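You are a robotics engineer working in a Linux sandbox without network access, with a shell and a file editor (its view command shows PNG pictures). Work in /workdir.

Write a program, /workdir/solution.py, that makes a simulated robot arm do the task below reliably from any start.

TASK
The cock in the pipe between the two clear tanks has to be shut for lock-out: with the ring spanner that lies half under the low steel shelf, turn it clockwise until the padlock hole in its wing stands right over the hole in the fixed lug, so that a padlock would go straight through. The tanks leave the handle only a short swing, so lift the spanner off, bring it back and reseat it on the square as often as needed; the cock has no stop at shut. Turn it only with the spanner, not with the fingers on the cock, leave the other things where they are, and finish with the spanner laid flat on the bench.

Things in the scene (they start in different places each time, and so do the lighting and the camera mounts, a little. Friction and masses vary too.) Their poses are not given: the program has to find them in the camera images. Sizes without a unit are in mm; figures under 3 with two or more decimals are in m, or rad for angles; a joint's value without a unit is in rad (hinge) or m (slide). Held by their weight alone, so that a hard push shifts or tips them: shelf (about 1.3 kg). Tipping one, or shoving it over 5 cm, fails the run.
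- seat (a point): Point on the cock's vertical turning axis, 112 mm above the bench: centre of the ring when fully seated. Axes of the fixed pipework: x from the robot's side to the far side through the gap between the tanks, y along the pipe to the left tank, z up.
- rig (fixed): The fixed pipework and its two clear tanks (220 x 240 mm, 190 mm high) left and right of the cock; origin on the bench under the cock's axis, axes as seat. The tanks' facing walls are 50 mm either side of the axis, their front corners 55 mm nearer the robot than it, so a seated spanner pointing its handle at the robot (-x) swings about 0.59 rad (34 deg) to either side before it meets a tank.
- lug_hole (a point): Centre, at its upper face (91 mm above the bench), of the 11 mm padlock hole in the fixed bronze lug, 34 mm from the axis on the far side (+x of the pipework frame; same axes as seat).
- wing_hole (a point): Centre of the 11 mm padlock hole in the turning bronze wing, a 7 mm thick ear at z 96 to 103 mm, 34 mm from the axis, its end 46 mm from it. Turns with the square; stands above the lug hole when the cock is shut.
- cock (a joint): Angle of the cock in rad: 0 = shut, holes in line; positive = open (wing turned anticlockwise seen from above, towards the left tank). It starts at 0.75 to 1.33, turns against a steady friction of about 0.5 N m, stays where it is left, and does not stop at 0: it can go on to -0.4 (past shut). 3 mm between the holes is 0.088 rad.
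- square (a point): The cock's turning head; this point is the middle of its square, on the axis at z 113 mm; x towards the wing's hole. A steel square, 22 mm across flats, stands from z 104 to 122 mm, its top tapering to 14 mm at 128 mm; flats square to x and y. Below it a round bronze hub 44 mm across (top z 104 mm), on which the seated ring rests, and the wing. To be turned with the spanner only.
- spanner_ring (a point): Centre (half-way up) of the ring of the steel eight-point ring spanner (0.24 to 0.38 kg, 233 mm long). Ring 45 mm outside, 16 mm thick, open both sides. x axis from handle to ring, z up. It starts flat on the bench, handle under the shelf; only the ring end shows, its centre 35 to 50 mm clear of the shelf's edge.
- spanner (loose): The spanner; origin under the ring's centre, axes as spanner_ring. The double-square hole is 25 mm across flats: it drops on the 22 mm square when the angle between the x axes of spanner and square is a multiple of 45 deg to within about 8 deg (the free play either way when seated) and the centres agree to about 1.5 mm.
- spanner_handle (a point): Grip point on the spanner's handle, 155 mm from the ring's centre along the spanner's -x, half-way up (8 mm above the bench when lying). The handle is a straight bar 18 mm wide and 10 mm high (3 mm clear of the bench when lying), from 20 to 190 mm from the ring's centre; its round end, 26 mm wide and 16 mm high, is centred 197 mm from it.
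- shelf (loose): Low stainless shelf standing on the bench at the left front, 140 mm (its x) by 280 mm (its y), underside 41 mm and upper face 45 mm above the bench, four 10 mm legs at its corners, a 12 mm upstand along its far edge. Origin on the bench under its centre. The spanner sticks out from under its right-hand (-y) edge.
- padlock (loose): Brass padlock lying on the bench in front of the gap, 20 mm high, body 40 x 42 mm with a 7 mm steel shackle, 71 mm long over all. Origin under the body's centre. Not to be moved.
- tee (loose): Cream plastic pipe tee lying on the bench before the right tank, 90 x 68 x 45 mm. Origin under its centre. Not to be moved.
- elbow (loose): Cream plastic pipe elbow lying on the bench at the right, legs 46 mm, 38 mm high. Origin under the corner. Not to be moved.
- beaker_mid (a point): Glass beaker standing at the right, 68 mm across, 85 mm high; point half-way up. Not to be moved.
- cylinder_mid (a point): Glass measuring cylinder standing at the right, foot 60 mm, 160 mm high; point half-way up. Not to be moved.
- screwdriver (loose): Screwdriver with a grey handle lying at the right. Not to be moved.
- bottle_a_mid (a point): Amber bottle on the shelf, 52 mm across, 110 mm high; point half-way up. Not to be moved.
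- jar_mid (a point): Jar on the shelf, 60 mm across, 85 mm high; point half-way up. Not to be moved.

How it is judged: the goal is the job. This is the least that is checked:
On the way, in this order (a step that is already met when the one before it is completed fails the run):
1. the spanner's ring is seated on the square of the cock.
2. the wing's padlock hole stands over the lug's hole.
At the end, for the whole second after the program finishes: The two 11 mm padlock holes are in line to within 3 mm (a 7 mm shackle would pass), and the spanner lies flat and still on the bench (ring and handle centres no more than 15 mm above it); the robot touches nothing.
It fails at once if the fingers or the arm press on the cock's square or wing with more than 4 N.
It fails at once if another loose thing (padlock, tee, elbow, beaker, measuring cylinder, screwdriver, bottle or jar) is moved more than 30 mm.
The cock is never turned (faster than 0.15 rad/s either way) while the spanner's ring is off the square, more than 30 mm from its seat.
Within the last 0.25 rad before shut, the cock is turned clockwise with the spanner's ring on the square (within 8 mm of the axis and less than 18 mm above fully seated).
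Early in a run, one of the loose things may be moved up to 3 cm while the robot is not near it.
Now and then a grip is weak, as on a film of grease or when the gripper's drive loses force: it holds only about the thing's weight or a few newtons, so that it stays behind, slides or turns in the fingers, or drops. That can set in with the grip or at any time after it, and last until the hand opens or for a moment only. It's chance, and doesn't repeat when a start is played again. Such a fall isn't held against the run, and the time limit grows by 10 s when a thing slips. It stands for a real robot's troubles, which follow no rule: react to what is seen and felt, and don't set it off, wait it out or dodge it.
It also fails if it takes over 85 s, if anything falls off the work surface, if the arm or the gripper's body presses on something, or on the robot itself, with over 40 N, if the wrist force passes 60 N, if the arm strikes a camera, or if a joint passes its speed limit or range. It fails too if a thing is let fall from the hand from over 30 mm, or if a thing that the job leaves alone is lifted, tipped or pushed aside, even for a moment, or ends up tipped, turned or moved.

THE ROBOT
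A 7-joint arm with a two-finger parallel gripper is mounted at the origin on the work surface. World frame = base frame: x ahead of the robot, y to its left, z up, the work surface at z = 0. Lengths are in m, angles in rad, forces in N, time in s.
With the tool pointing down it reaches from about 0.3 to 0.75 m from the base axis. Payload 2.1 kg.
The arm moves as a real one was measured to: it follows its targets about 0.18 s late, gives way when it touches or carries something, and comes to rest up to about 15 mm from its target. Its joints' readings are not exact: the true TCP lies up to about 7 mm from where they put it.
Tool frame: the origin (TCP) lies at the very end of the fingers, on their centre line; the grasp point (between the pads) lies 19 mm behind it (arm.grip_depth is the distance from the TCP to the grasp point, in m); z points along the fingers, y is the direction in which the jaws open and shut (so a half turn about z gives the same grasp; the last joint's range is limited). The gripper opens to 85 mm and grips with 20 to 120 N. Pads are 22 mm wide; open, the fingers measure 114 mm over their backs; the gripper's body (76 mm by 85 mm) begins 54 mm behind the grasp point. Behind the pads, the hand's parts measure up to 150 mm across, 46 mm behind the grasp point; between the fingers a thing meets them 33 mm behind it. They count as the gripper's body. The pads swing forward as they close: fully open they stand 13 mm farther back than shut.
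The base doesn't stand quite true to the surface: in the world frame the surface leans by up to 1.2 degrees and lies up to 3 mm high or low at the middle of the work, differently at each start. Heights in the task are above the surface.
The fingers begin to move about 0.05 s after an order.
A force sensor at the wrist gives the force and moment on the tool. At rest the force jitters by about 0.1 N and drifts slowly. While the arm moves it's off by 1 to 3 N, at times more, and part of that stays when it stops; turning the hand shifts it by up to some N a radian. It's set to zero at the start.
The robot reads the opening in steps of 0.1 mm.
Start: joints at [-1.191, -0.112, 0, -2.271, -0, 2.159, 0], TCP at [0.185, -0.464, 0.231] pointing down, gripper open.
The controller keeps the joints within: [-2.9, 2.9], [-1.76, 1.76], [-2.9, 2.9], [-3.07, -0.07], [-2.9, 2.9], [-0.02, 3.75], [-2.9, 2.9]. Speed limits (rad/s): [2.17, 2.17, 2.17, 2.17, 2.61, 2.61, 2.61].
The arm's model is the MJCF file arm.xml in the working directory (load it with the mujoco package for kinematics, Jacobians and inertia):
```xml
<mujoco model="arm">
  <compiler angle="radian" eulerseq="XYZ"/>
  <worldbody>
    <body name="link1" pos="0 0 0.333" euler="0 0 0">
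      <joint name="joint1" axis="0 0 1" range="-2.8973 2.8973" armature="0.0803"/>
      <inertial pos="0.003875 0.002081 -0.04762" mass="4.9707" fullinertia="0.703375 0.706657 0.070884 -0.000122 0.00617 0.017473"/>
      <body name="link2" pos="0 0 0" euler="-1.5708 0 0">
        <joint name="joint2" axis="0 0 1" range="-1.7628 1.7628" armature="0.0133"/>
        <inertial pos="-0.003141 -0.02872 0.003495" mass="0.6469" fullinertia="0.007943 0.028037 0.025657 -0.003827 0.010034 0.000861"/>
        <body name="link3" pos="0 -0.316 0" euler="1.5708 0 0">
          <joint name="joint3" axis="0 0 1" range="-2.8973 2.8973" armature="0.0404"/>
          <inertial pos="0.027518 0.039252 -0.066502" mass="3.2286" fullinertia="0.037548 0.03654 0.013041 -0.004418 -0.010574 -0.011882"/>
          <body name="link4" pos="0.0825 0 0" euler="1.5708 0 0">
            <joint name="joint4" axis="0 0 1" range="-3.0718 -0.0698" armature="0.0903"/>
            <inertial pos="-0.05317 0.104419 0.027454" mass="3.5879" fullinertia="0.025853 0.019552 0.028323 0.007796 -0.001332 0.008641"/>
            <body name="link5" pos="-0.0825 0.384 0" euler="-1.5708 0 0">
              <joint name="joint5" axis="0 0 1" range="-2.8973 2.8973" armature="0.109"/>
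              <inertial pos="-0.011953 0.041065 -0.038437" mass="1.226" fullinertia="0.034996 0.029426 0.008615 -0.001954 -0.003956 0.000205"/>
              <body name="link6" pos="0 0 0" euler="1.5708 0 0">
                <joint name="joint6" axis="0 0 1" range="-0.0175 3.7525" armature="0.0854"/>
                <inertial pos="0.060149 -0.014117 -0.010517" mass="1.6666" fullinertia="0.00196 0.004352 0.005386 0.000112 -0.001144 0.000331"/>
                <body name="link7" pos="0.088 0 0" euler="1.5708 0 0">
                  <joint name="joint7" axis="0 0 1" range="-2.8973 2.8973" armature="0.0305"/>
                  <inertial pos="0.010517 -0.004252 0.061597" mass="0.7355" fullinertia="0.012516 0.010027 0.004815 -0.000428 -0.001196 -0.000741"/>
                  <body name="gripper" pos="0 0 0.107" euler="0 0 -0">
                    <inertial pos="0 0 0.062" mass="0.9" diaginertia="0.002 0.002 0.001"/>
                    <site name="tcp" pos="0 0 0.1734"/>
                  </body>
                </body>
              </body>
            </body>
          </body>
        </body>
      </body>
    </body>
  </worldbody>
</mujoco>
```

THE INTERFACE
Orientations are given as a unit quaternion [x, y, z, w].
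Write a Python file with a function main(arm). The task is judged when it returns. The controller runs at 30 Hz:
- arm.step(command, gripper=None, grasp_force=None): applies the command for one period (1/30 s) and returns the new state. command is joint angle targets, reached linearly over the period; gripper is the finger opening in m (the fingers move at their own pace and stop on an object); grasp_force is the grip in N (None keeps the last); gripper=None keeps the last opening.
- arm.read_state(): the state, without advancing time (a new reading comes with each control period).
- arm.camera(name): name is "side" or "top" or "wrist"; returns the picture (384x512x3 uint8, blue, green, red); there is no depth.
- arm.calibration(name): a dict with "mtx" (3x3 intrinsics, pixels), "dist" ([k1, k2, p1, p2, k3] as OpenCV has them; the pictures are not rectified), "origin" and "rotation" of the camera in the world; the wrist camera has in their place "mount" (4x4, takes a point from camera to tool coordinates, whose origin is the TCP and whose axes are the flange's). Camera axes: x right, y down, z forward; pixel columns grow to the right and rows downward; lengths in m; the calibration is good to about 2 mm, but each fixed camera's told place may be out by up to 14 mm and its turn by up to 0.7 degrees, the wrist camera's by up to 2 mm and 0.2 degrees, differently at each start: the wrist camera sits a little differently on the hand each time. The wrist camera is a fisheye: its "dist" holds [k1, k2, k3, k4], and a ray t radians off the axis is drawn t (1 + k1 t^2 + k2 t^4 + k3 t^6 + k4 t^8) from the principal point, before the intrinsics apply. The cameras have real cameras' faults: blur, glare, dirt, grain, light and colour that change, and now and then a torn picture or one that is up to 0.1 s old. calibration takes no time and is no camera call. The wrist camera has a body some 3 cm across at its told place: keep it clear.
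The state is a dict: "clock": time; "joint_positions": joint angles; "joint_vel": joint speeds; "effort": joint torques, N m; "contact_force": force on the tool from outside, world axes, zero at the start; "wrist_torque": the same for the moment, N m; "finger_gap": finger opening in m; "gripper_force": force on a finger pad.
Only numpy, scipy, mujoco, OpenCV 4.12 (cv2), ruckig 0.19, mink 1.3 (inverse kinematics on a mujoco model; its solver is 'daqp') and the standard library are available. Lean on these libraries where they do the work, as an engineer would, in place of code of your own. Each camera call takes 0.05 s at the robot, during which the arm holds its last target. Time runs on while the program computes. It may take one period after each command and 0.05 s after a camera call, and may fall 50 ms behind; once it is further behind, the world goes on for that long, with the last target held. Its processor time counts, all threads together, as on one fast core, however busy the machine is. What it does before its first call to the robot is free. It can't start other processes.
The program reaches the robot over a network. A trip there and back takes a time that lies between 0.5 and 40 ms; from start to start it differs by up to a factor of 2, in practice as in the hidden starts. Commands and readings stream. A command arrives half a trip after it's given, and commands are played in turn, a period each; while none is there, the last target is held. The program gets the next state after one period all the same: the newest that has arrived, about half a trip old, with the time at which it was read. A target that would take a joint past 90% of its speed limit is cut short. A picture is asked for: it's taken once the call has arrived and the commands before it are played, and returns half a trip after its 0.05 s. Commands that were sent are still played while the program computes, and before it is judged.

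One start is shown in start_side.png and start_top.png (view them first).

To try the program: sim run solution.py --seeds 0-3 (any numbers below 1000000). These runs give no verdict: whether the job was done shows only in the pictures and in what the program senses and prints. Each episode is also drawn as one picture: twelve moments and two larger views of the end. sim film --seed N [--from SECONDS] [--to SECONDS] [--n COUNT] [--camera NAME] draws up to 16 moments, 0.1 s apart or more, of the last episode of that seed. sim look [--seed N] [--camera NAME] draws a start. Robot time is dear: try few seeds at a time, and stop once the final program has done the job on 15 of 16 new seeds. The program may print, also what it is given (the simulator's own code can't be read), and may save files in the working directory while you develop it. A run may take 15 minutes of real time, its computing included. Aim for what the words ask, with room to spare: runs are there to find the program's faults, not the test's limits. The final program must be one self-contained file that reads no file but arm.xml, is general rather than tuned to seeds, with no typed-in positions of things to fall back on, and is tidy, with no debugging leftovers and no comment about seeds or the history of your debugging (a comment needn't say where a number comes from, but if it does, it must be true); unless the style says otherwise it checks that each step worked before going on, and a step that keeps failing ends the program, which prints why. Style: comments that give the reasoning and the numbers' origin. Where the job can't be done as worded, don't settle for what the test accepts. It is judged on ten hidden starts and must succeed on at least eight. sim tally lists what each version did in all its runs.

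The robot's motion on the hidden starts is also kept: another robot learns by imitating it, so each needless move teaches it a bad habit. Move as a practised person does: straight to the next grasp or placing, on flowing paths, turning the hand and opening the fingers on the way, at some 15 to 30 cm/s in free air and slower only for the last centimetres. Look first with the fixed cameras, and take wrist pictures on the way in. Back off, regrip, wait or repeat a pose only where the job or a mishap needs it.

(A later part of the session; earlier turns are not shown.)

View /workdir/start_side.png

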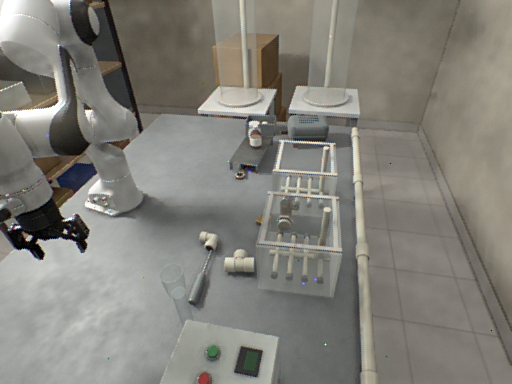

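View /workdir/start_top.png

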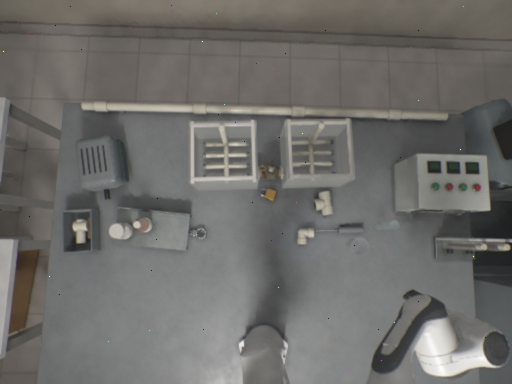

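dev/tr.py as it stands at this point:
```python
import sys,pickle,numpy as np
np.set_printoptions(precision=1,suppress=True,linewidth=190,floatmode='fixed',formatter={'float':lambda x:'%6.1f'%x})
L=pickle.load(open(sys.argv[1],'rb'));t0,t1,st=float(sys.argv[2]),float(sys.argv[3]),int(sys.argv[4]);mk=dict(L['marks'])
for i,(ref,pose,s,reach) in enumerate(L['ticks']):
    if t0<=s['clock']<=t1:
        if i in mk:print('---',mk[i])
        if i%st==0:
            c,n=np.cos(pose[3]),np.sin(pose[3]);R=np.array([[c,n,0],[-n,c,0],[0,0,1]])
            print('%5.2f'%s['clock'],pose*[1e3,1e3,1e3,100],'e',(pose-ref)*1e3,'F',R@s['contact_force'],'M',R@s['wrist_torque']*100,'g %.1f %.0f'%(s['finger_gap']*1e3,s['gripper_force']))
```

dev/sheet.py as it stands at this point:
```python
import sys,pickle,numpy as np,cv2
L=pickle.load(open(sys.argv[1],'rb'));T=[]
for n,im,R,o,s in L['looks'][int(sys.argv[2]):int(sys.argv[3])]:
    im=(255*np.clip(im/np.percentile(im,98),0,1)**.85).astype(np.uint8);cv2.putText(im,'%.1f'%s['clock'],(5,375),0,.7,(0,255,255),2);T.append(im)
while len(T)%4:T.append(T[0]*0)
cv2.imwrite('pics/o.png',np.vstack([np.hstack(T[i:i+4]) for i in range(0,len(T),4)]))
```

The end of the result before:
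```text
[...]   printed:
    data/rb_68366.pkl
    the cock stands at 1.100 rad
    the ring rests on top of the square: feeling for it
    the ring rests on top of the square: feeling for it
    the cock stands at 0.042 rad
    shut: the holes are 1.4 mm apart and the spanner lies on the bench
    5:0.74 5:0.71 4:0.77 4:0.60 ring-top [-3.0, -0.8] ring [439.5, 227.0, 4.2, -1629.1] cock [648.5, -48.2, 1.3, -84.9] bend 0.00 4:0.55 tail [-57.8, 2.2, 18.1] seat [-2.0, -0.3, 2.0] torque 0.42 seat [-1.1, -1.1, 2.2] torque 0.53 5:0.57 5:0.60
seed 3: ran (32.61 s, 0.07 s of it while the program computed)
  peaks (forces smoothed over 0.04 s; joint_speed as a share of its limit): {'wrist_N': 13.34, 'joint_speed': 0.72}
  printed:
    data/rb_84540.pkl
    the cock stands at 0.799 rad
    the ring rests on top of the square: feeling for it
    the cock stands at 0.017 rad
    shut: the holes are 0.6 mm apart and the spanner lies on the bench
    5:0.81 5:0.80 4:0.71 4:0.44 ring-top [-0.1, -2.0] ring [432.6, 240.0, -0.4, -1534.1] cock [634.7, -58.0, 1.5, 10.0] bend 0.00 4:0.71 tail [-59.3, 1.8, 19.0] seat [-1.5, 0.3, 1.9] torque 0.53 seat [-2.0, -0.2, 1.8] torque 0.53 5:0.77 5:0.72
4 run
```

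```bash
cd /workdir; python dev/tr.py data/rb_34347.pkl 4.5 9 2; python dev/tr.py data/rb_06425.pkl 13.3 17 2;python dev/tr.py data/rb_06425.pkl 19.5 23 2; python dev/sheet.py data/rb_34347.pkl 0 4
```

View /workdir/pics/o.png

```text
 4.50 [ 561.7  146.6  230.6  -96.3] e [  13.9  -10.6    0.6   60.8] F [  -0.4    1.2    0.9] M [   0.2   -1.3    1.7] g 64.0 0
 4.57 [ 547.6  158.3  230.2 -102.8] e [  14.1  -10.9    0.2   60.7] F [   0.5    1.1    0.4] M [   2.7   -1.9    1.5] g 64.0 0
 4.63 [ 533.5  170.4  230.0 -109.2] e [  14.2  -11.0   -0.0   60.7] F [   0.6    1.8    0.0] M [   2.6   -0.2    1.4] g 64.0 0
 4.70 [ 519.3  182.7  229.9 -115.7] e [  14.2  -10.8   -0.1   60.8] F [   1.2    0.3   -0.7] M [   3.1    0.2    1.0] g 64.0 0
 4.77 [ 505.0  195.0  229.9 -122.1] e [  14.1  -10.5   -0.1   61.0] F [   0.4    0.1    0.0] M [   2.9    1.2   -0.5] g 64.0 0
 4.83 [ 490.6  207.1  230.0 -128.5] e [  14.0  -10.4   -0.0   60.8] F [   0.0   -0.3    0.2] M [   3.3    2.2   -0.8] g 64.0 0
 4.90 [ 476.3  219.1  230.1 -135.0] e [  13.3   -9.9    0.1   58.0] F [  -0.1   -0.9    0.1] M [   2.2    3.5   -1.6] g 64.0 0
 4.97 [ 462.6  230.6  230.1 -141.2] e [  11.7   -8.8    0.1   50.7] F [   0.8   -1.8    0.4] M [  -1.3    7.6   -2.1] g 64.0 0
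 5.03 [ 450.2  240.9  230.1 -146.8] e [   9.1   -6.8    0.1   39.1] F [   0.0   -2.4    0.5] M [  -5.9   12.5   -3.5] g 64.0 0
 5.10 [ 440.2  249.2  230.0 -151.3] e [   6.1   -4.4    0.0   26.0] F [  -0.9   -2.3   -0.1] M [  -8.5   15.6   -2.9] g 64.0 0
 5.17 [ 433.1  255.1  229.9 -154.5] e [   3.4   -2.3   -0.1   13.7] F [  -0.2   -2.7    0.2] M [  -9.2   14.5   -3.9] g 64.0 0
 5.29 [ 427.4  259.6  229.7 -157.2] e [  -0.2    0.6   -0.3   -4.3] F [   0.2   -2.5    0.1] M [  -4.2   12.2   -3.3] g 64.0 0
 5.36 [ 427.3  259.6  229.6 -157.6] e [   0.8    0.3    0.3   -3.1] F [   0.5   -1.7    0.1] M [   1.9    5.7   -2.5] g 64.0 0
 5.42 [ 427.5  259.0  229.2 -157.8] e [   2.7    0.5    2.2    3.1] F [   0.8   -1.1    0.6] M [   8.8    4.1   -2.1] g 64.0 0
 5.49 [ 426.5  258.2  227.0 -158.1] e [   3.5    0.7    5.4    8.0] F [   0.4   -1.1    1.1] M [   7.5    5.2   -2.2] g 64.0 0
 5.56 [ 424.5  257.2  221.9 -158.9] e [   2.6    0.3    9.2    5.1] F [   0.8   -0.9    1.7] M [   2.9    2.6   -2.1] g 64.0 0
 5.62 [ 422.7  256.4  213.1 -159.5] e [   0.9   -0.5   12.9   -0.2] F [   0.6   -2.4    1.6] M [  -2.7    0.9   -3.6] g 64.0 0
 5.69 [ 422.1  256.0  200.7 -159.6] e [   0.2   -0.9   16.1   -1.6] F [   1.1   -2.1    1.2] M [   0.7    0.6   -0.9] g 64.0 0
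 5.76 [ 422.0  255.9  184.6 -159.6] e [   0.1   -1.0   17.7   -1.8] F [   0.3   -2.2    0.9] M [   0.8    2.5   -2.5] g 64.0 0
 5.83 [ 422.1  256.0  166.1 -159.6] e [   0.3   -1.0   17.8   -1.9] F [   0.7   -2.0    0.6] M [   3.4    3.5   -2.7] g 64.0 0
 5.89 [ 422.4  256.1  146.4 -159.6] e [   0.6   -0.9   16.8   -2.0] F [   0.7   -1.9   -0.5] M [   2.8    3.6   -1.6] g 64.0 0
 5.96 [ 422.6  256.1  126.9 -159.6] e [   0.8   -0.8   15.9   -2.1] F [   0.9   -2.2   -0.6] M [   3.6    5.0   -1.5] g 64.0 0
 6.03 [ 422.9  256.2  108.0 -159.7] e [   1.0   -0.7   15.6   -2.2] F [   0.9   -1.5    0.0] M [   3.9    3.4   -2.2] g 64.0 0
 6.09 [ 423.1  256.2   89.6 -159.7] e [   1.2   -0.7   15.7   -2.3] F [   0.3   -1.5    0.1] M [   3.8    3.5   -1.7] g 64.0 0
 6.16 [ 423.2  256.3   71.6 -159.7] e [   1.3   -0.7   15.1   -2.4] F [   0.4   -1.0   -0.5] M [   4.9    4.9   -2.5] g 64.0 0
 6.22 [ 423.2  256.2   54.5 -159.7] e [   1.4   -0.7   13.2   -2.5] F [  -0.1   -1.8   -0.2] M [   2.8    4.0   -1.7] g 64.0 0
 6.34 [ 422.7  255.8   29.8 -159.7] e [   0.9   -1.1    0.3   -2.6] F [   0.7   -2.2   -1.8] M [   4.6    5.6   -2.5] g 64.0 0
 6.41 [ 422.1  255.4   21.0 -159.7] e [  -0.4   -1.7   -0.3   -2.5] F [   0.7   -2.0   -1.6] M [  -2.3    2.5   -2.7] g 64.0 0
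 6.47 [ 422.2  255.4   17.2 -159.7] e [  -1.1   -1.7    0.7   -2.2] F [   1.0   -1.6   -1.3] M [   0.2    2.0   -2.6] g 64.0 0
 6.54 [ 423.5  256.2   17.0 -159.7] e [  -0.1   -1.0    2.5   -2.1] F [   0.4   -1.5   -0.4] M [   4.1    6.2   -2.5] g 64.0 0
 6.61 [ 424.5  256.8   17.6 -159.7] e [   0.9   -0.4    4.2   -2.1] F [   0.4   -1.2    0.3] M [   8.7    7.4   -2.4] g 64.0 0
 6.67 [ 424.7  256.9   17.2 -159.7] e [   1.1   -0.3    5.7   -2.1] F [   0.9   -1.6    0.9] M [   4.1    4.2   -1.6] g 64.0 0
 6.74 [ 424.3  256.7   14.7 -159.7] e [   0.7   -0.5    5.6   -2.1] F [   1.0   -1.5    1.1] M [   5.9    5.4   -3.1] g 64.0 0
 6.81 [ 423.6  256.3   10.6 -159.7] e [   0.0   -0.9    3.9   -2.1] F [   0.4   -1.6   -0.2] M [   2.8    5.2   -2.7] g 64.0 0
 6.88 [ 422.9  255.8    6.2 -159.7] e [  -0.7   -1.4    1.8   -2.1] F [   0.7   -1.5    0.0] M [   1.9    4.5   -1.8] g 64.0 0
 6.94 [ 422.4  255.5    2.4 -159.7] e [  -1.2   -1.7    0.3   -2.1] F [   0.5   -1.8   -0.1] M [   2.1    2.9   -1.8] g 64.0 0
 7.01 [ 422.3  255.4   -0.4 -159.7] e [  -1.3   -1.8   -0.2   -2.1] F [   1.0   -1.8   -0.3] M [   2.3    3.3   -3.3] g 64.0 0
 7.08 [ 422.7  255.7   -1.9 -159.7] e [  -0.9   -1.5    0.6   -2.1] F [   5.5   -7.8   21.0] M [-255.1 -131.1   15.8] g 64.0 12
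--- draw_path
 7.14 [ 423.5  256.1   -1.6 -159.7] e [  -0.2   -1.1    0.7   -2.0] F [   0.3   -1.3   -0.1] M [  12.4   10.8   -1.5] g 64.0 0
 7.21 [ 424.0  256.4   -1.1 -159.7] e [   0.4   -0.8   -0.1   -2.0] F [   0.6   -1.4    0.5] M [  11.0    9.0   -0.9] g 64.0 0
 7.28 [ 424.1  256.5   -0.6 -159.7] e [   0.5   -0.7   -2.2   -2.0] F [   1.2   -1.8   -0.6] M [   1.9    3.9   -2.9] g 64.0 0
 7.34 [ 424.0  256.4    0.9 -159.7] e [   0.4   -0.8   -3.5   -1.9] F [   0.7   -2.0   -0.1] M [   3.3    3.4   -2.2] g 64.0 0
 7.41 [ 423.9  256.4    3.1 -159.7] e [   0.3   -0.8   -3.1   -1.9] F [   1.1   -1.8    0.3] M [   3.4    4.2   -3.0] g 64.0 0
 7.47 [ 424.0  256.5    5.0 -159.7] e [   0.4   -0.7   -1.6   -1.9] F [   0.7   -1.7    0.8] M [   5.1    5.9   -2.2] g 64.0 0
 7.54 [ 424.3  256.6    5.8 -159.7] e [   0.7   -0.5   -0.7   -1.9] F [   0.7   -1.8    0.2] M [   5.9    5.9   -2.2] g 58.1 0
 7.61 [ 424.3  256.7    6.0 -159.7] e [   0.7   -0.5   -0.6   -1.9] F [   0.6   -1.8    0.0] M [   3.8    4.2   -3.0] g 48.4 0
13.36 [ 577.7  -31.0  149.6   23.6] e [ -14.1   12.4    0.7  -43.5] F [  -8.4   -1.3   -3.3] M [  -0.1   60.1   11.7] g 13.9 121
13.43 [ 590.6  -36.4  150.6   28.7] e [ -15.6    9.8    1.7  -24.5] F [  -8.4   -1.3   -2.1] M [ -11.8   56.4   10.6] g 13.9 121
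13.49 [ 605.9  -43.6  151.5   31.7] e [ -15.2    4.8    2.6  -10.8] F [  -9.4   -2.4   -2.9] M [ -28.8   52.8    8.6] g 13.9 121
13.56 [ 621.8  -49.8  151.7   33.0] e [ -13.6    0.1    2.8   -3.7] F [  -8.8   -3.4   -2.7] M [ -38.7   49.1    6.7] g 13.9 121
13.62 [ 637.0  -53.3  151.1   33.3] e [ -11.3   -2.1    2.2   -1.8] F [  -8.4   -2.9   -3.2] M [ -33.3   38.3    4.2] g 13.9 121
13.69 [ 650.3  -53.5  150.0   33.6] e [  -8.5   -1.3    1.1    1.2] F [  -7.3   -2.4   -2.7] M [ -27.6   34.8    7.0] g 13.9 121
13.76 [ 660.9  -52.3  148.9   33.8] e [  -5.1    0.5   -0.0    3.3] F [  -7.1   -2.3   -2.9] M [ -22.6   27.8    6.9] g 13.9 121
13.82 [ 668.3  -50.9  148.2   33.9] e [  -1.5    2.3   -0.7    4.5] F [  -7.2   -2.0   -3.2] M [ -19.1   23.8    6.9] g 13.9 121
13.89 [ 672.1  -50.3  148.1   34.0] e [   0.8    3.0   -0.8    4.7] F [  -6.9   -1.5   -3.2] M [ -11.9   26.4    7.7] g 13.9 121
--- seat_ring
14.02 [ 672.9  -51.3  148.6   33.8] e [   1.4    2.1   -0.3    3.5] F [  -8.3   -1.6   -2.6] M [ -14.1   44.5    7.6] g 13.9 121
14.08 [ 672.9  -51.9  148.6   33.7] e [   1.4    1.4    0.4    2.4] F [  -8.7   -2.0   -2.6] M [ -20.1   51.9    6.2] g 13.9 121
14.15 [ 672.8  -52.0  148.5   33.7] e [   1.4    1.4    2.2    2.3] F [  -8.4   -0.9   -2.3] M [  -6.7   46.5    8.7] g 13.9 121
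14.22 [ 672.9  -52.0  147.7   33.7] e [   1.5    1.3    3.7    2.3] F [  -8.2   -1.6   -2.3] M [ -12.4   44.3    8.6] g 13.9 121
14.28 [ 672.9  -52.0  145.9   33.7] e [   1.5    1.3    4.2    2.3] F [  -8.5   -1.9   -2.7] M [ -17.1   48.1    7.3] g 13.9 121
14.35 [ 672.8  -52.0  143.7   33.7] e [   1.4    1.3    4.3    2.3] F [  -8.4   -2.0   -2.6] M [ -16.2   48.5    7.8] g 13.9 121
14.42 [ 672.7  -52.0  141.3   33.7] e [   1.3    1.4    4.3    2.3] F [  -8.1   -1.6   -2.6] M [ -12.7   46.4    8.6] g 13.9 121
14.48 [ 672.7  -52.0  138.9   33.7] e [   1.2    1.4    4.2    2.3] F [  -8.2   -1.4   -2.6] M [ -11.2   45.3    7.8] g 13.9 121
14.55 [ 672.6  -52.0  136.5   33.7] e [   1.2    1.4    4.1    2.3] F [  -8.3   -1.7   -2.8] M [ -13.6   46.5    7.3] g 13.9 121
14.62 [ 672.5  -52.0  134.1   33.7] e [   1.1    1.4    4.1    2.3] F [  -9.1   -1.4   -1.9] M [   1.7   53.5   16.4] g 13.9 121
14.68 [ 672.2  -51.9  132.0   33.7] e [   0.8    1.4    4.3    2.3] F [ -10.2   -1.2   -0.6] M [   1.5   67.8   15.3] g 13.9 121
14.75 [ 672.1  -51.9  130.9   33.7] e [   0.7    1.4    4.2    2.3] F [ -10.9   -1.4    0.6] M [  -0.4   72.9   14.9] g 13.9 121
14.82 [ 672.2  -51.9  130.7   33.7] e [   0.6    1.4    3.4    3.9] F [ -11.1   -1.2   -0.5] M [   1.9   85.2   14.9] g 13.9 121
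14.88 [ 672.3  -52.0  131.1   33.7] e [   0.6    1.2    3.2    8.6] F [ -11.9   -1.2    0.5] M [   4.9  103.8   17.8] g 13.9 121
14.95 [ 672.1  -52.2  130.9   33.5] e [   0.4    0.8    2.3   13.8] F [ -10.4   -0.9   -0.9] M [  14.5   61.8   22.2] g 13.9 121
15.02 [ 671.9  -52.4  131.0   32.9] e [   0.4    0.4    2.1   18.0] F [ -10.6   -1.1   -0.4] M [  16.2   64.1   24.2] g 13.9 121
15.08 [ 671.7  -52.5  130.8   31.8] e [   0.3    0.2    1.4   19.6] F [ -10.6   -0.9   -1.1] M [   2.2   70.5   17.2] g 13.9 121
15.15 [ 671.4  -52.5  131.1   30.5] e [   0.3    0.1    1.5   19.4] F [ -10.6   -1.2   -1.6] M [  -2.6   71.7   15.3] g 13.9 121
15.22 [ 671.1  -52.5  131.4   29.0] e [   0.3    0.2    1.7   18.4] F [  -9.7   -1.7   -2.0] M [  -5.1   67.6   10.6] g 13.9 121
15.28 [ 670.8  -52.5  131.5   27.4] e [   0.3    0.4    1.9   17.0] F [  -9.3   -1.7   -2.4] M [ -10.5   60.9   10.3] g 13.9 121
15.35 [ 670.5  -52.6  131.3   26.0] e [   0.2    0.6    1.9   15.5] F [  -9.1   -2.1   -2.5] M [ -10.4   51.6   10.7] g 13.9 121
15.42 [ 670.3  -52.7  130.8   24.8] e [   0.2    0.9    1.6   14.1] F [  -9.6   -1.7   -2.2] M [  -3.5   51.3   14.0] g 13.9 121
15.48 [ 670.1  -52.9  130.3   23.7] e [  -0.1    1.2    0.8   12.6] F [ -10.2   -1.1   -2.0] M [   7.0   67.3   16.3] g 13.9 121
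15.55 [ 669.9  -53.2  129.9   22.9] e [  -0.4    1.4    0.2   10.6] F [  -9.6   -1.6   -3.6] M [  10.7   76.0   17.5] g 13.9 121
15.62 [ 669.5  -53.4  129.1   22.3] e [  -1.3    1.5    0.5    8.0] F [  -8.7   -1.1   -4.7] M [  13.2   70.3   18.6] g 13.9 121
15.68 [ 669.4  -53.6  128.7   22.0] e [  -2.0    1.6    1.4    5.1] F [  -8.2   -0.8   -3.4] M [  19.1   68.0   23.3] g 13.9 121
15.75 [ 669.5  -53.7  127.8   22.0] e [  -2.5    1.6    1.1    1.4] F [  -8.5   -0.8   -4.2] M [  26.8   73.0   27.4] g 13.9 121
15.82 [ 669.5  -53.6  126.5   22.0] e [  -3.2    1.4    0.9   -4.9] F [  -9.2   -0.7   -3.6] M [  25.6   79.5   28.2] g 13.9 121
15.88 [ 669.5  -53.4  125.0   22.3] e [  -3.8    1.3   -0.1  -11.6] F [  -9.7   -1.3   -4.1] M [   5.8   94.1   20.0] g 13.9 121
15.95 [ 669.5  -53.1  123.5   22.9] e [  -3.8    1.5   -1.6   -5.5] F [  -9.6   -1.1   -4.7] M [  -1.5   85.3   12.8] g 13.9 121
16.02 [ 669.4  -53.1  123.3   23.0] e [  -4.0    1.5   -0.2   -2.5] F [ -10.3   -1.0   -2.6] M [  -0.4  109.4   13.1] g 13.9 121
16.08 [ 669.6  -53.2  122.2   23.0] e [  -3.9    1.3   -0.8    2.4] F [ -11.0   -1.6   -3.0] M [   4.4  128.3   22.4] g 13.9 121
16.15 [ 669.5  -53.2  121.4   23.0] e [  -3.9    1.1   -0.7   10.0] F [ -11.6   -1.2   -2.9] M [   6.1  136.0   22.0] g 13.9 121
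16.22 [ 669.6  -53.4  121.1   22.7] e [  -3.8    0.7   -0.6   17.3] F [ -11.5   -1.1   -2.4] M [  19.4  130.5   32.2] g 13.9 121
16.28 [ 669.5  -53.5  120.5   21.9] e [  -3.7    0.5   -0.7   21.6] F [ -11.8   -1.1   -3.2] M [  19.6  137.3   31.8] g 13.9 121
16.35 [ 669.3  -53.5  119.5   20.7] e [  -3.7    0.5   -1.2   22.2] F [ -11.8   -1.5   -2.4] M [  10.2  136.1   26.2] g 13.9 121
16.42 [ 669.1  -53.4  118.3   19.1] e [  -3.5    0.5   -2.0   20.6] F [ -11.9   -2.1   -3.2] M [   2.3  137.9   21.8] g 13.9 121
16.48 [ 668.9  -53.5  117.3   17.5] e [  -3.5    0.6   -2.3   11.9] F [ -11.2   -1.9   -3.2] M [  -3.6  129.9   24.6] g 13.9 121
--- stroke
16.55 [ 668.8  -53.5  116.6   16.6] e [  -3.5    0.5   -2.8    2.2] F [ -10.4   -0.9   -2.9] M [ -15.4   94.2   19.9] g 13.9 121
16.62 [ 668.8  -53.7  116.8   16.5] e [  -3.4    0.3   -2.6    4.9] F [ -11.8   -1.8   -1.1] M [  -3.8  143.3   28.4] g 13.9 121
16.68 [ 668.8  -53.6  116.8   16.5] e [  -3.4    0.4   -2.5   15.7] F [ -12.0   -2.0   -1.4] M [  -8.7  143.0   30.4] g 13.9 121
16.75 [ 668.8  -53.7  116.7   16.0] e [  -3.5    0.3   -2.5   33.9] F [ -10.9   -3.0   -1.4] M [ -31.6  109.8   42.3] g 13.9 121
16.82 [ 668.8  -54.1  116.9   14.1] e [  -3.4   -0.1   -2.1   51.6] F [ -10.4   -4.1   -1.4] M [ -52.5  112.4   54.4] g 13.9 121
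16.88 [ 668.8  -54.4  117.1   10.8] e [  -3.4   -0.4   -1.7   63.0] F [  -9.9   -4.5   -1.6] M [ -52.0  112.8   58.8] g 13.9 121
16.95 [ 668.8  -54.4  117.0    6.6] e [  -3.5   -0.4   -1.6   67.3] F [ -10.4   -4.7   -1.7] M [ -57.1  116.8   55.4] g 13.9 121
19.54 [ 672.8  -53.1  155.6  -46.3] e [   0.7    0.8    0.8  -24.4] F [  -3.5   -2.0   -2.4] M [  -3.1   28.4    1.8] g 13.9 121
19.61 [ 673.0  -53.8  155.0  -44.9] e [   0.9    0.1    0.2  -41.6] F [  -3.5   -1.1   -3.1] M [  -0.6   27.9    0.8] g 13.9 121
19.68 [ 673.2  -54.2  154.2  -42.0] e [   1.1   -0.2   -0.6  -59.6] F [  -3.9   -1.5   -3.4] M [  -0.7   29.8    1.4] g 13.9 121
19.74 [ 673.5  -54.1  153.6  -37.3] e [   1.4   -0.2   -1.2  -76.1] F [  -4.6   -1.9   -2.8] M [  -0.1   31.6    2.2] g 13.9 121
19.81 [ 673.8  -53.8  153.4  -31.0] e [   1.6    0.1   -1.3  -89.0] F [  -4.4   -1.7   -3.3] M [  -0.7   33.4    1.0] g 13.9 121
19.88 [ 673.8  -53.5  153.6  -23.3] e [   1.6    0.4   -1.1  -95.5] F [  -5.8   -2.8   -3.6] M [  -5.3   37.1    4.4] g 13.9 121
19.94 [ 673.5  -53.5  154.0  -14.7] e [   1.4    0.5   -0.7  -95.8] F [  -6.1   -2.7   -3.0] M [  -8.0   38.0    4.7] g 13.9 121
20.01 [ 673.3  -53.7  154.5   -5.8] e [   1.1    0.3   -0.2  -93.2] F [  -6.4   -2.4   -3.1] M [ -15.0   44.4    5.7] g 13.9 121
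20.07 [ 672.7  -53.9  154.7    3.1] e [   0.5    0.1   -0.0  -90.3] F [  -6.7   -2.4   -3.6] M [ -14.4   49.0    5.8] g 13.9 121
20.14 [ 672.1  -54.1  155.0   11.7] e [  -0.1   -0.1    0.2  -82.9] F [  -7.5   -3.6   -2.9] M [ -18.6   47.7    6.6] g 13.9 121
20.21 [ 671.9  -54.0  155.3   19.7] e [  -0.4    0.0    0.5  -69.5] F [  -8.6   -2.6   -2.4] M [ -22.8   49.9    7.0] g 13.9 121
20.27 [ 672.0  -53.8  155.5   26.7] e [  -0.2    0.2    0.7  -51.8] F [  -8.1   -3.4   -2.8] M [ -24.3   49.4    9.2] g 13.9 121
20.34 [ 672.4  -53.6  155.5   32.1] e [   0.2    0.4    0.8  -34.2] F [  -8.3   -2.9   -2.9] M [ -25.2   48.6    8.8] g 13.9 121
20.41 [ 672.9  -53.6  155.4   35.8] e [   0.6    0.5    0.6  -18.2] F [  -8.4   -2.0   -2.7] M [ -24.0   47.2    8.9] g 13.9 121
20.48 [ 673.2  -53.5  155.1   37.9] e [   1.0    0.5    0.3   -6.3] F [  -8.4   -2.3   -2.7] M [ -24.1   45.9    8.4] g 13.9 121
20.54 [ 673.4  -53.5  154.8   38.6] e [   1.1    0.5    0.1   -1.0] F [  -8.4   -2.1   -2.6] M [ -21.4   45.1    8.8] g 13.9 121
--- seat_ring
20.68 [ 673.5  -53.4  154.7   38.6] e [   1.2    0.6    0.2   -0.6] F [  -8.3   -1.4   -2.9] M [ -12.6   46.6    7.5] g 13.9 121
20.74 [ 673.5  -53.4  154.7   38.6] e [   1.3    0.6    1.5   -0.6] F [  -8.6   -1.7   -3.0] M [ -16.6   48.0    6.9] g 13.9 121
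20.81 [ 673.5  -53.4  154.3   38.6] e [   1.3    0.6    3.3   -0.6] F [  -9.0   -1.5   -2.0] M [ -13.8   51.2    7.7] g 13.9 121
20.88 [ 673.9  -53.5  152.7   38.6] e [   1.6    0.5    4.0   -0.6] F [  -8.4   -1.8   -2.4] M [ -12.0   47.4    7.1] g 13.9 121
20.94 [ 674.1  -53.5  150.3   38.6] e [   1.8    0.5    4.0   -0.7] F [  -8.8   -1.7   -2.8] M [ -11.6   45.3    7.7] g 13.9 121
21.01 [ 674.2  -53.5  147.8   38.6] e [   1.9    0.5    3.7   -0.6] F [  -8.7   -1.3   -2.8] M [ -12.3   47.7    7.8] g 13.9 121
21.07 [ 674.2  -53.6  145.2   38.6] e [   2.0    0.5    3.5   -0.7] F [  -8.4   -1.8   -2.9] M [ -14.1   50.0    7.9] g 13.9 121
21.14 [ 674.3  -53.6  142.6   38.6] e [   2.0    0.5    3.3   -0.7] F [  -8.5   -1.3   -2.6] M [ -13.4   49.2    8.3] g 13.9 121
21.21 [ 674.3  -53.6  140.2   38.6] e [   2.0    0.4    3.1   -0.7] F [  -8.5   -1.6   -2.5] M [ -12.3   47.4    7.6] g 13.9 121
21.27 [ 674.3  -53.6  137.8   38.6] e [   2.0    0.4    3.1   -0.7] F [  -9.0   -1.2   -2.1] M [ -11.4   62.3    8.7] g 13.9 121
21.34 [ 674.0  -53.6  135.6   38.6] e [   1.8    0.5    3.3   -0.7] F [ -10.6   -1.7   -0.8] M [ -15.9   81.6    8.1] g 13.9 121
21.41 [ 673.6  -53.7  134.1   38.6] e [   1.3    0.3    2.9   -1.0] F [ -11.3   -1.1    0.2] M [ -12.7   94.1    8.8] g 13.9 121
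21.48 [ 673.1  -54.1  133.4   38.5] e [   0.7   -0.1    1.9   -0.0] F [ -11.9   -0.9   -1.8] M [  -1.2  110.1   11.0] g 13.9 121
21.54 [ 673.1  -54.3  133.5   38.5] e [   0.6   -0.5    2.3    4.3] F [ -11.6   -1.7   -0.4] M [ -15.1  108.6   11.5] g 13.9 121
21.61 [ 672.7  -54.5  132.9   38.3] e [   0.2   -0.8    1.6   10.2] F [ -11.0   -1.3   -1.8] M [  -9.8   88.1   10.8] g 13.9 121
21.68 [ 672.3  -54.7  132.5   37.8] e [  -0.1   -1.2    1.6   15.2] F [ -10.2   -1.3   -1.3] M [   0.2   63.1   18.6] g 13.9 121
21.74 [ 672.2  -54.7  131.9   36.8] e [   0.0   -1.3    1.1   17.9] F [ -10.8   -1.4   -1.2] M [  -4.3   78.4   16.0] g 13.9 121
21.81 [ 672.0  -54.7  131.7   35.6] e [   0.1   -1.4    0.9   18.5] F [ -10.6   -1.4   -1.3] M [  -4.8   75.2   14.9] g 13.9 121
21.88 [ 671.8  -54.5  132.1   34.1] e [   0.2   -1.2    1.2   18.1] F [ -10.5   -1.9   -1.5] M [  -8.0   73.3   13.4] g 13.9 121
21.94 [ 671.5  -54.3  132.5   32.6] e [   0.2   -0.7    1.6   17.0] F [  -9.5   -1.2   -1.9] M [  -7.2   64.4   12.5] g 13.9 121
22.01 [ 671.2  -54.1  132.6   31.2] e [   0.1   -0.2    1.8   15.5] F [  -9.3   -1.2   -2.4] M [  -7.3   56.5   10.8] g 13.9 121
22.07 [ 670.9  -54.0  132.3   29.9] e [  -0.0    0.3    1.7   13.8] F [  -9.3   -1.5   -2.4] M [  -2.1   51.3   12.4] g 13.9 121
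22.14 [ 670.8  -54.1  131.5   28.9] e [  -0.2    0.6    1.1   12.2] F [  -9.2   -1.0   -2.4] M [   8.9   51.4   17.9] g 13.9 121
22.21 [ 670.7  -54.4  131.0   28.1] e [  -0.6    0.9    0.7   10.5] F [  -9.9   -0.6   -2.3] M [  26.2   67.1   23.9] g 13.9 121
22.27 [ 670.7  -54.7  131.0   27.6] e [  -0.9    1.0    0.7    8.8] F [  -9.8   -0.4   -2.0] M [  32.7   63.4   31.0] g 13.9 121
22.34 [ 670.9  -54.9  131.2   27.4] e [  -1.3    1.0    1.0    6.7] F [  -9.6   -0.2   -2.3] M [  32.0   64.4   29.1] g 13.9 121
22.41 [ 671.1  -54.9  131.4   27.4] e [  -1.7    1.0    1.3    3.1] F [ -10.5   -0.2   -1.6] M [  29.9   81.4   28.9] g 13.9 121
22.48 [ 671.2  -55.0  131.4   27.4] e [  -2.3    0.8    1.1   -3.3] F [ -10.6   -0.3   -1.9] M [  25.8   88.0   25.4] g 13.9 121
22.54 [ 671.4  -54.9  131.4   27.5] e [  -2.8    0.5    0.9  -10.9] F [ -11.5   -0.8   -1.6] M [  17.8  104.9   22.3] g 13.9 121
22.61 [ 671.5  -54.7  131.5   28.1] e [  -3.1    0.0    0.6  -16.5] F [ -12.3   -0.7   -1.7] M [  11.4  107.1   20.4] g 13.9 121
22.68 [ 671.6  -54.5  131.8   29.1] e [  -3.2   -0.6    0.6  -19.2] F [ -12.0   -1.3   -2.3] M [   5.1  107.2   18.8] g 13.9 121
22.74 [ 671.8  -54.3  132.3   30.4] e [  -3.0   -1.3    0.8  -20.1] F [ -11.7   -1.3   -2.1] M [  -2.7  105.6   16.6] g 13.9 121
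22.81 [ 671.9  -54.1  132.7   31.8] e [  -2.5   -2.0    1.0  -20.5] F [ -11.7   -1.3   -2.7] M [  -8.8  104.0   12.5] g 13.9 121
22.88 [ 671.9  -53.9  132.9   33.1] e [  -1.8   -2.4    1.3  -20.5] F [ -11.0   -1.3   -2.9] M [ -16.3   98.2    8.2] g 13.9 121
22.94 [ 671.7  -53.5  132.8   34.3] e [  -1.1   -2.5    1.2  -20.1] F [ -11.3   -1.5   -2.6] M [ -19.6   99.3    5.2] g 13.9 121
```

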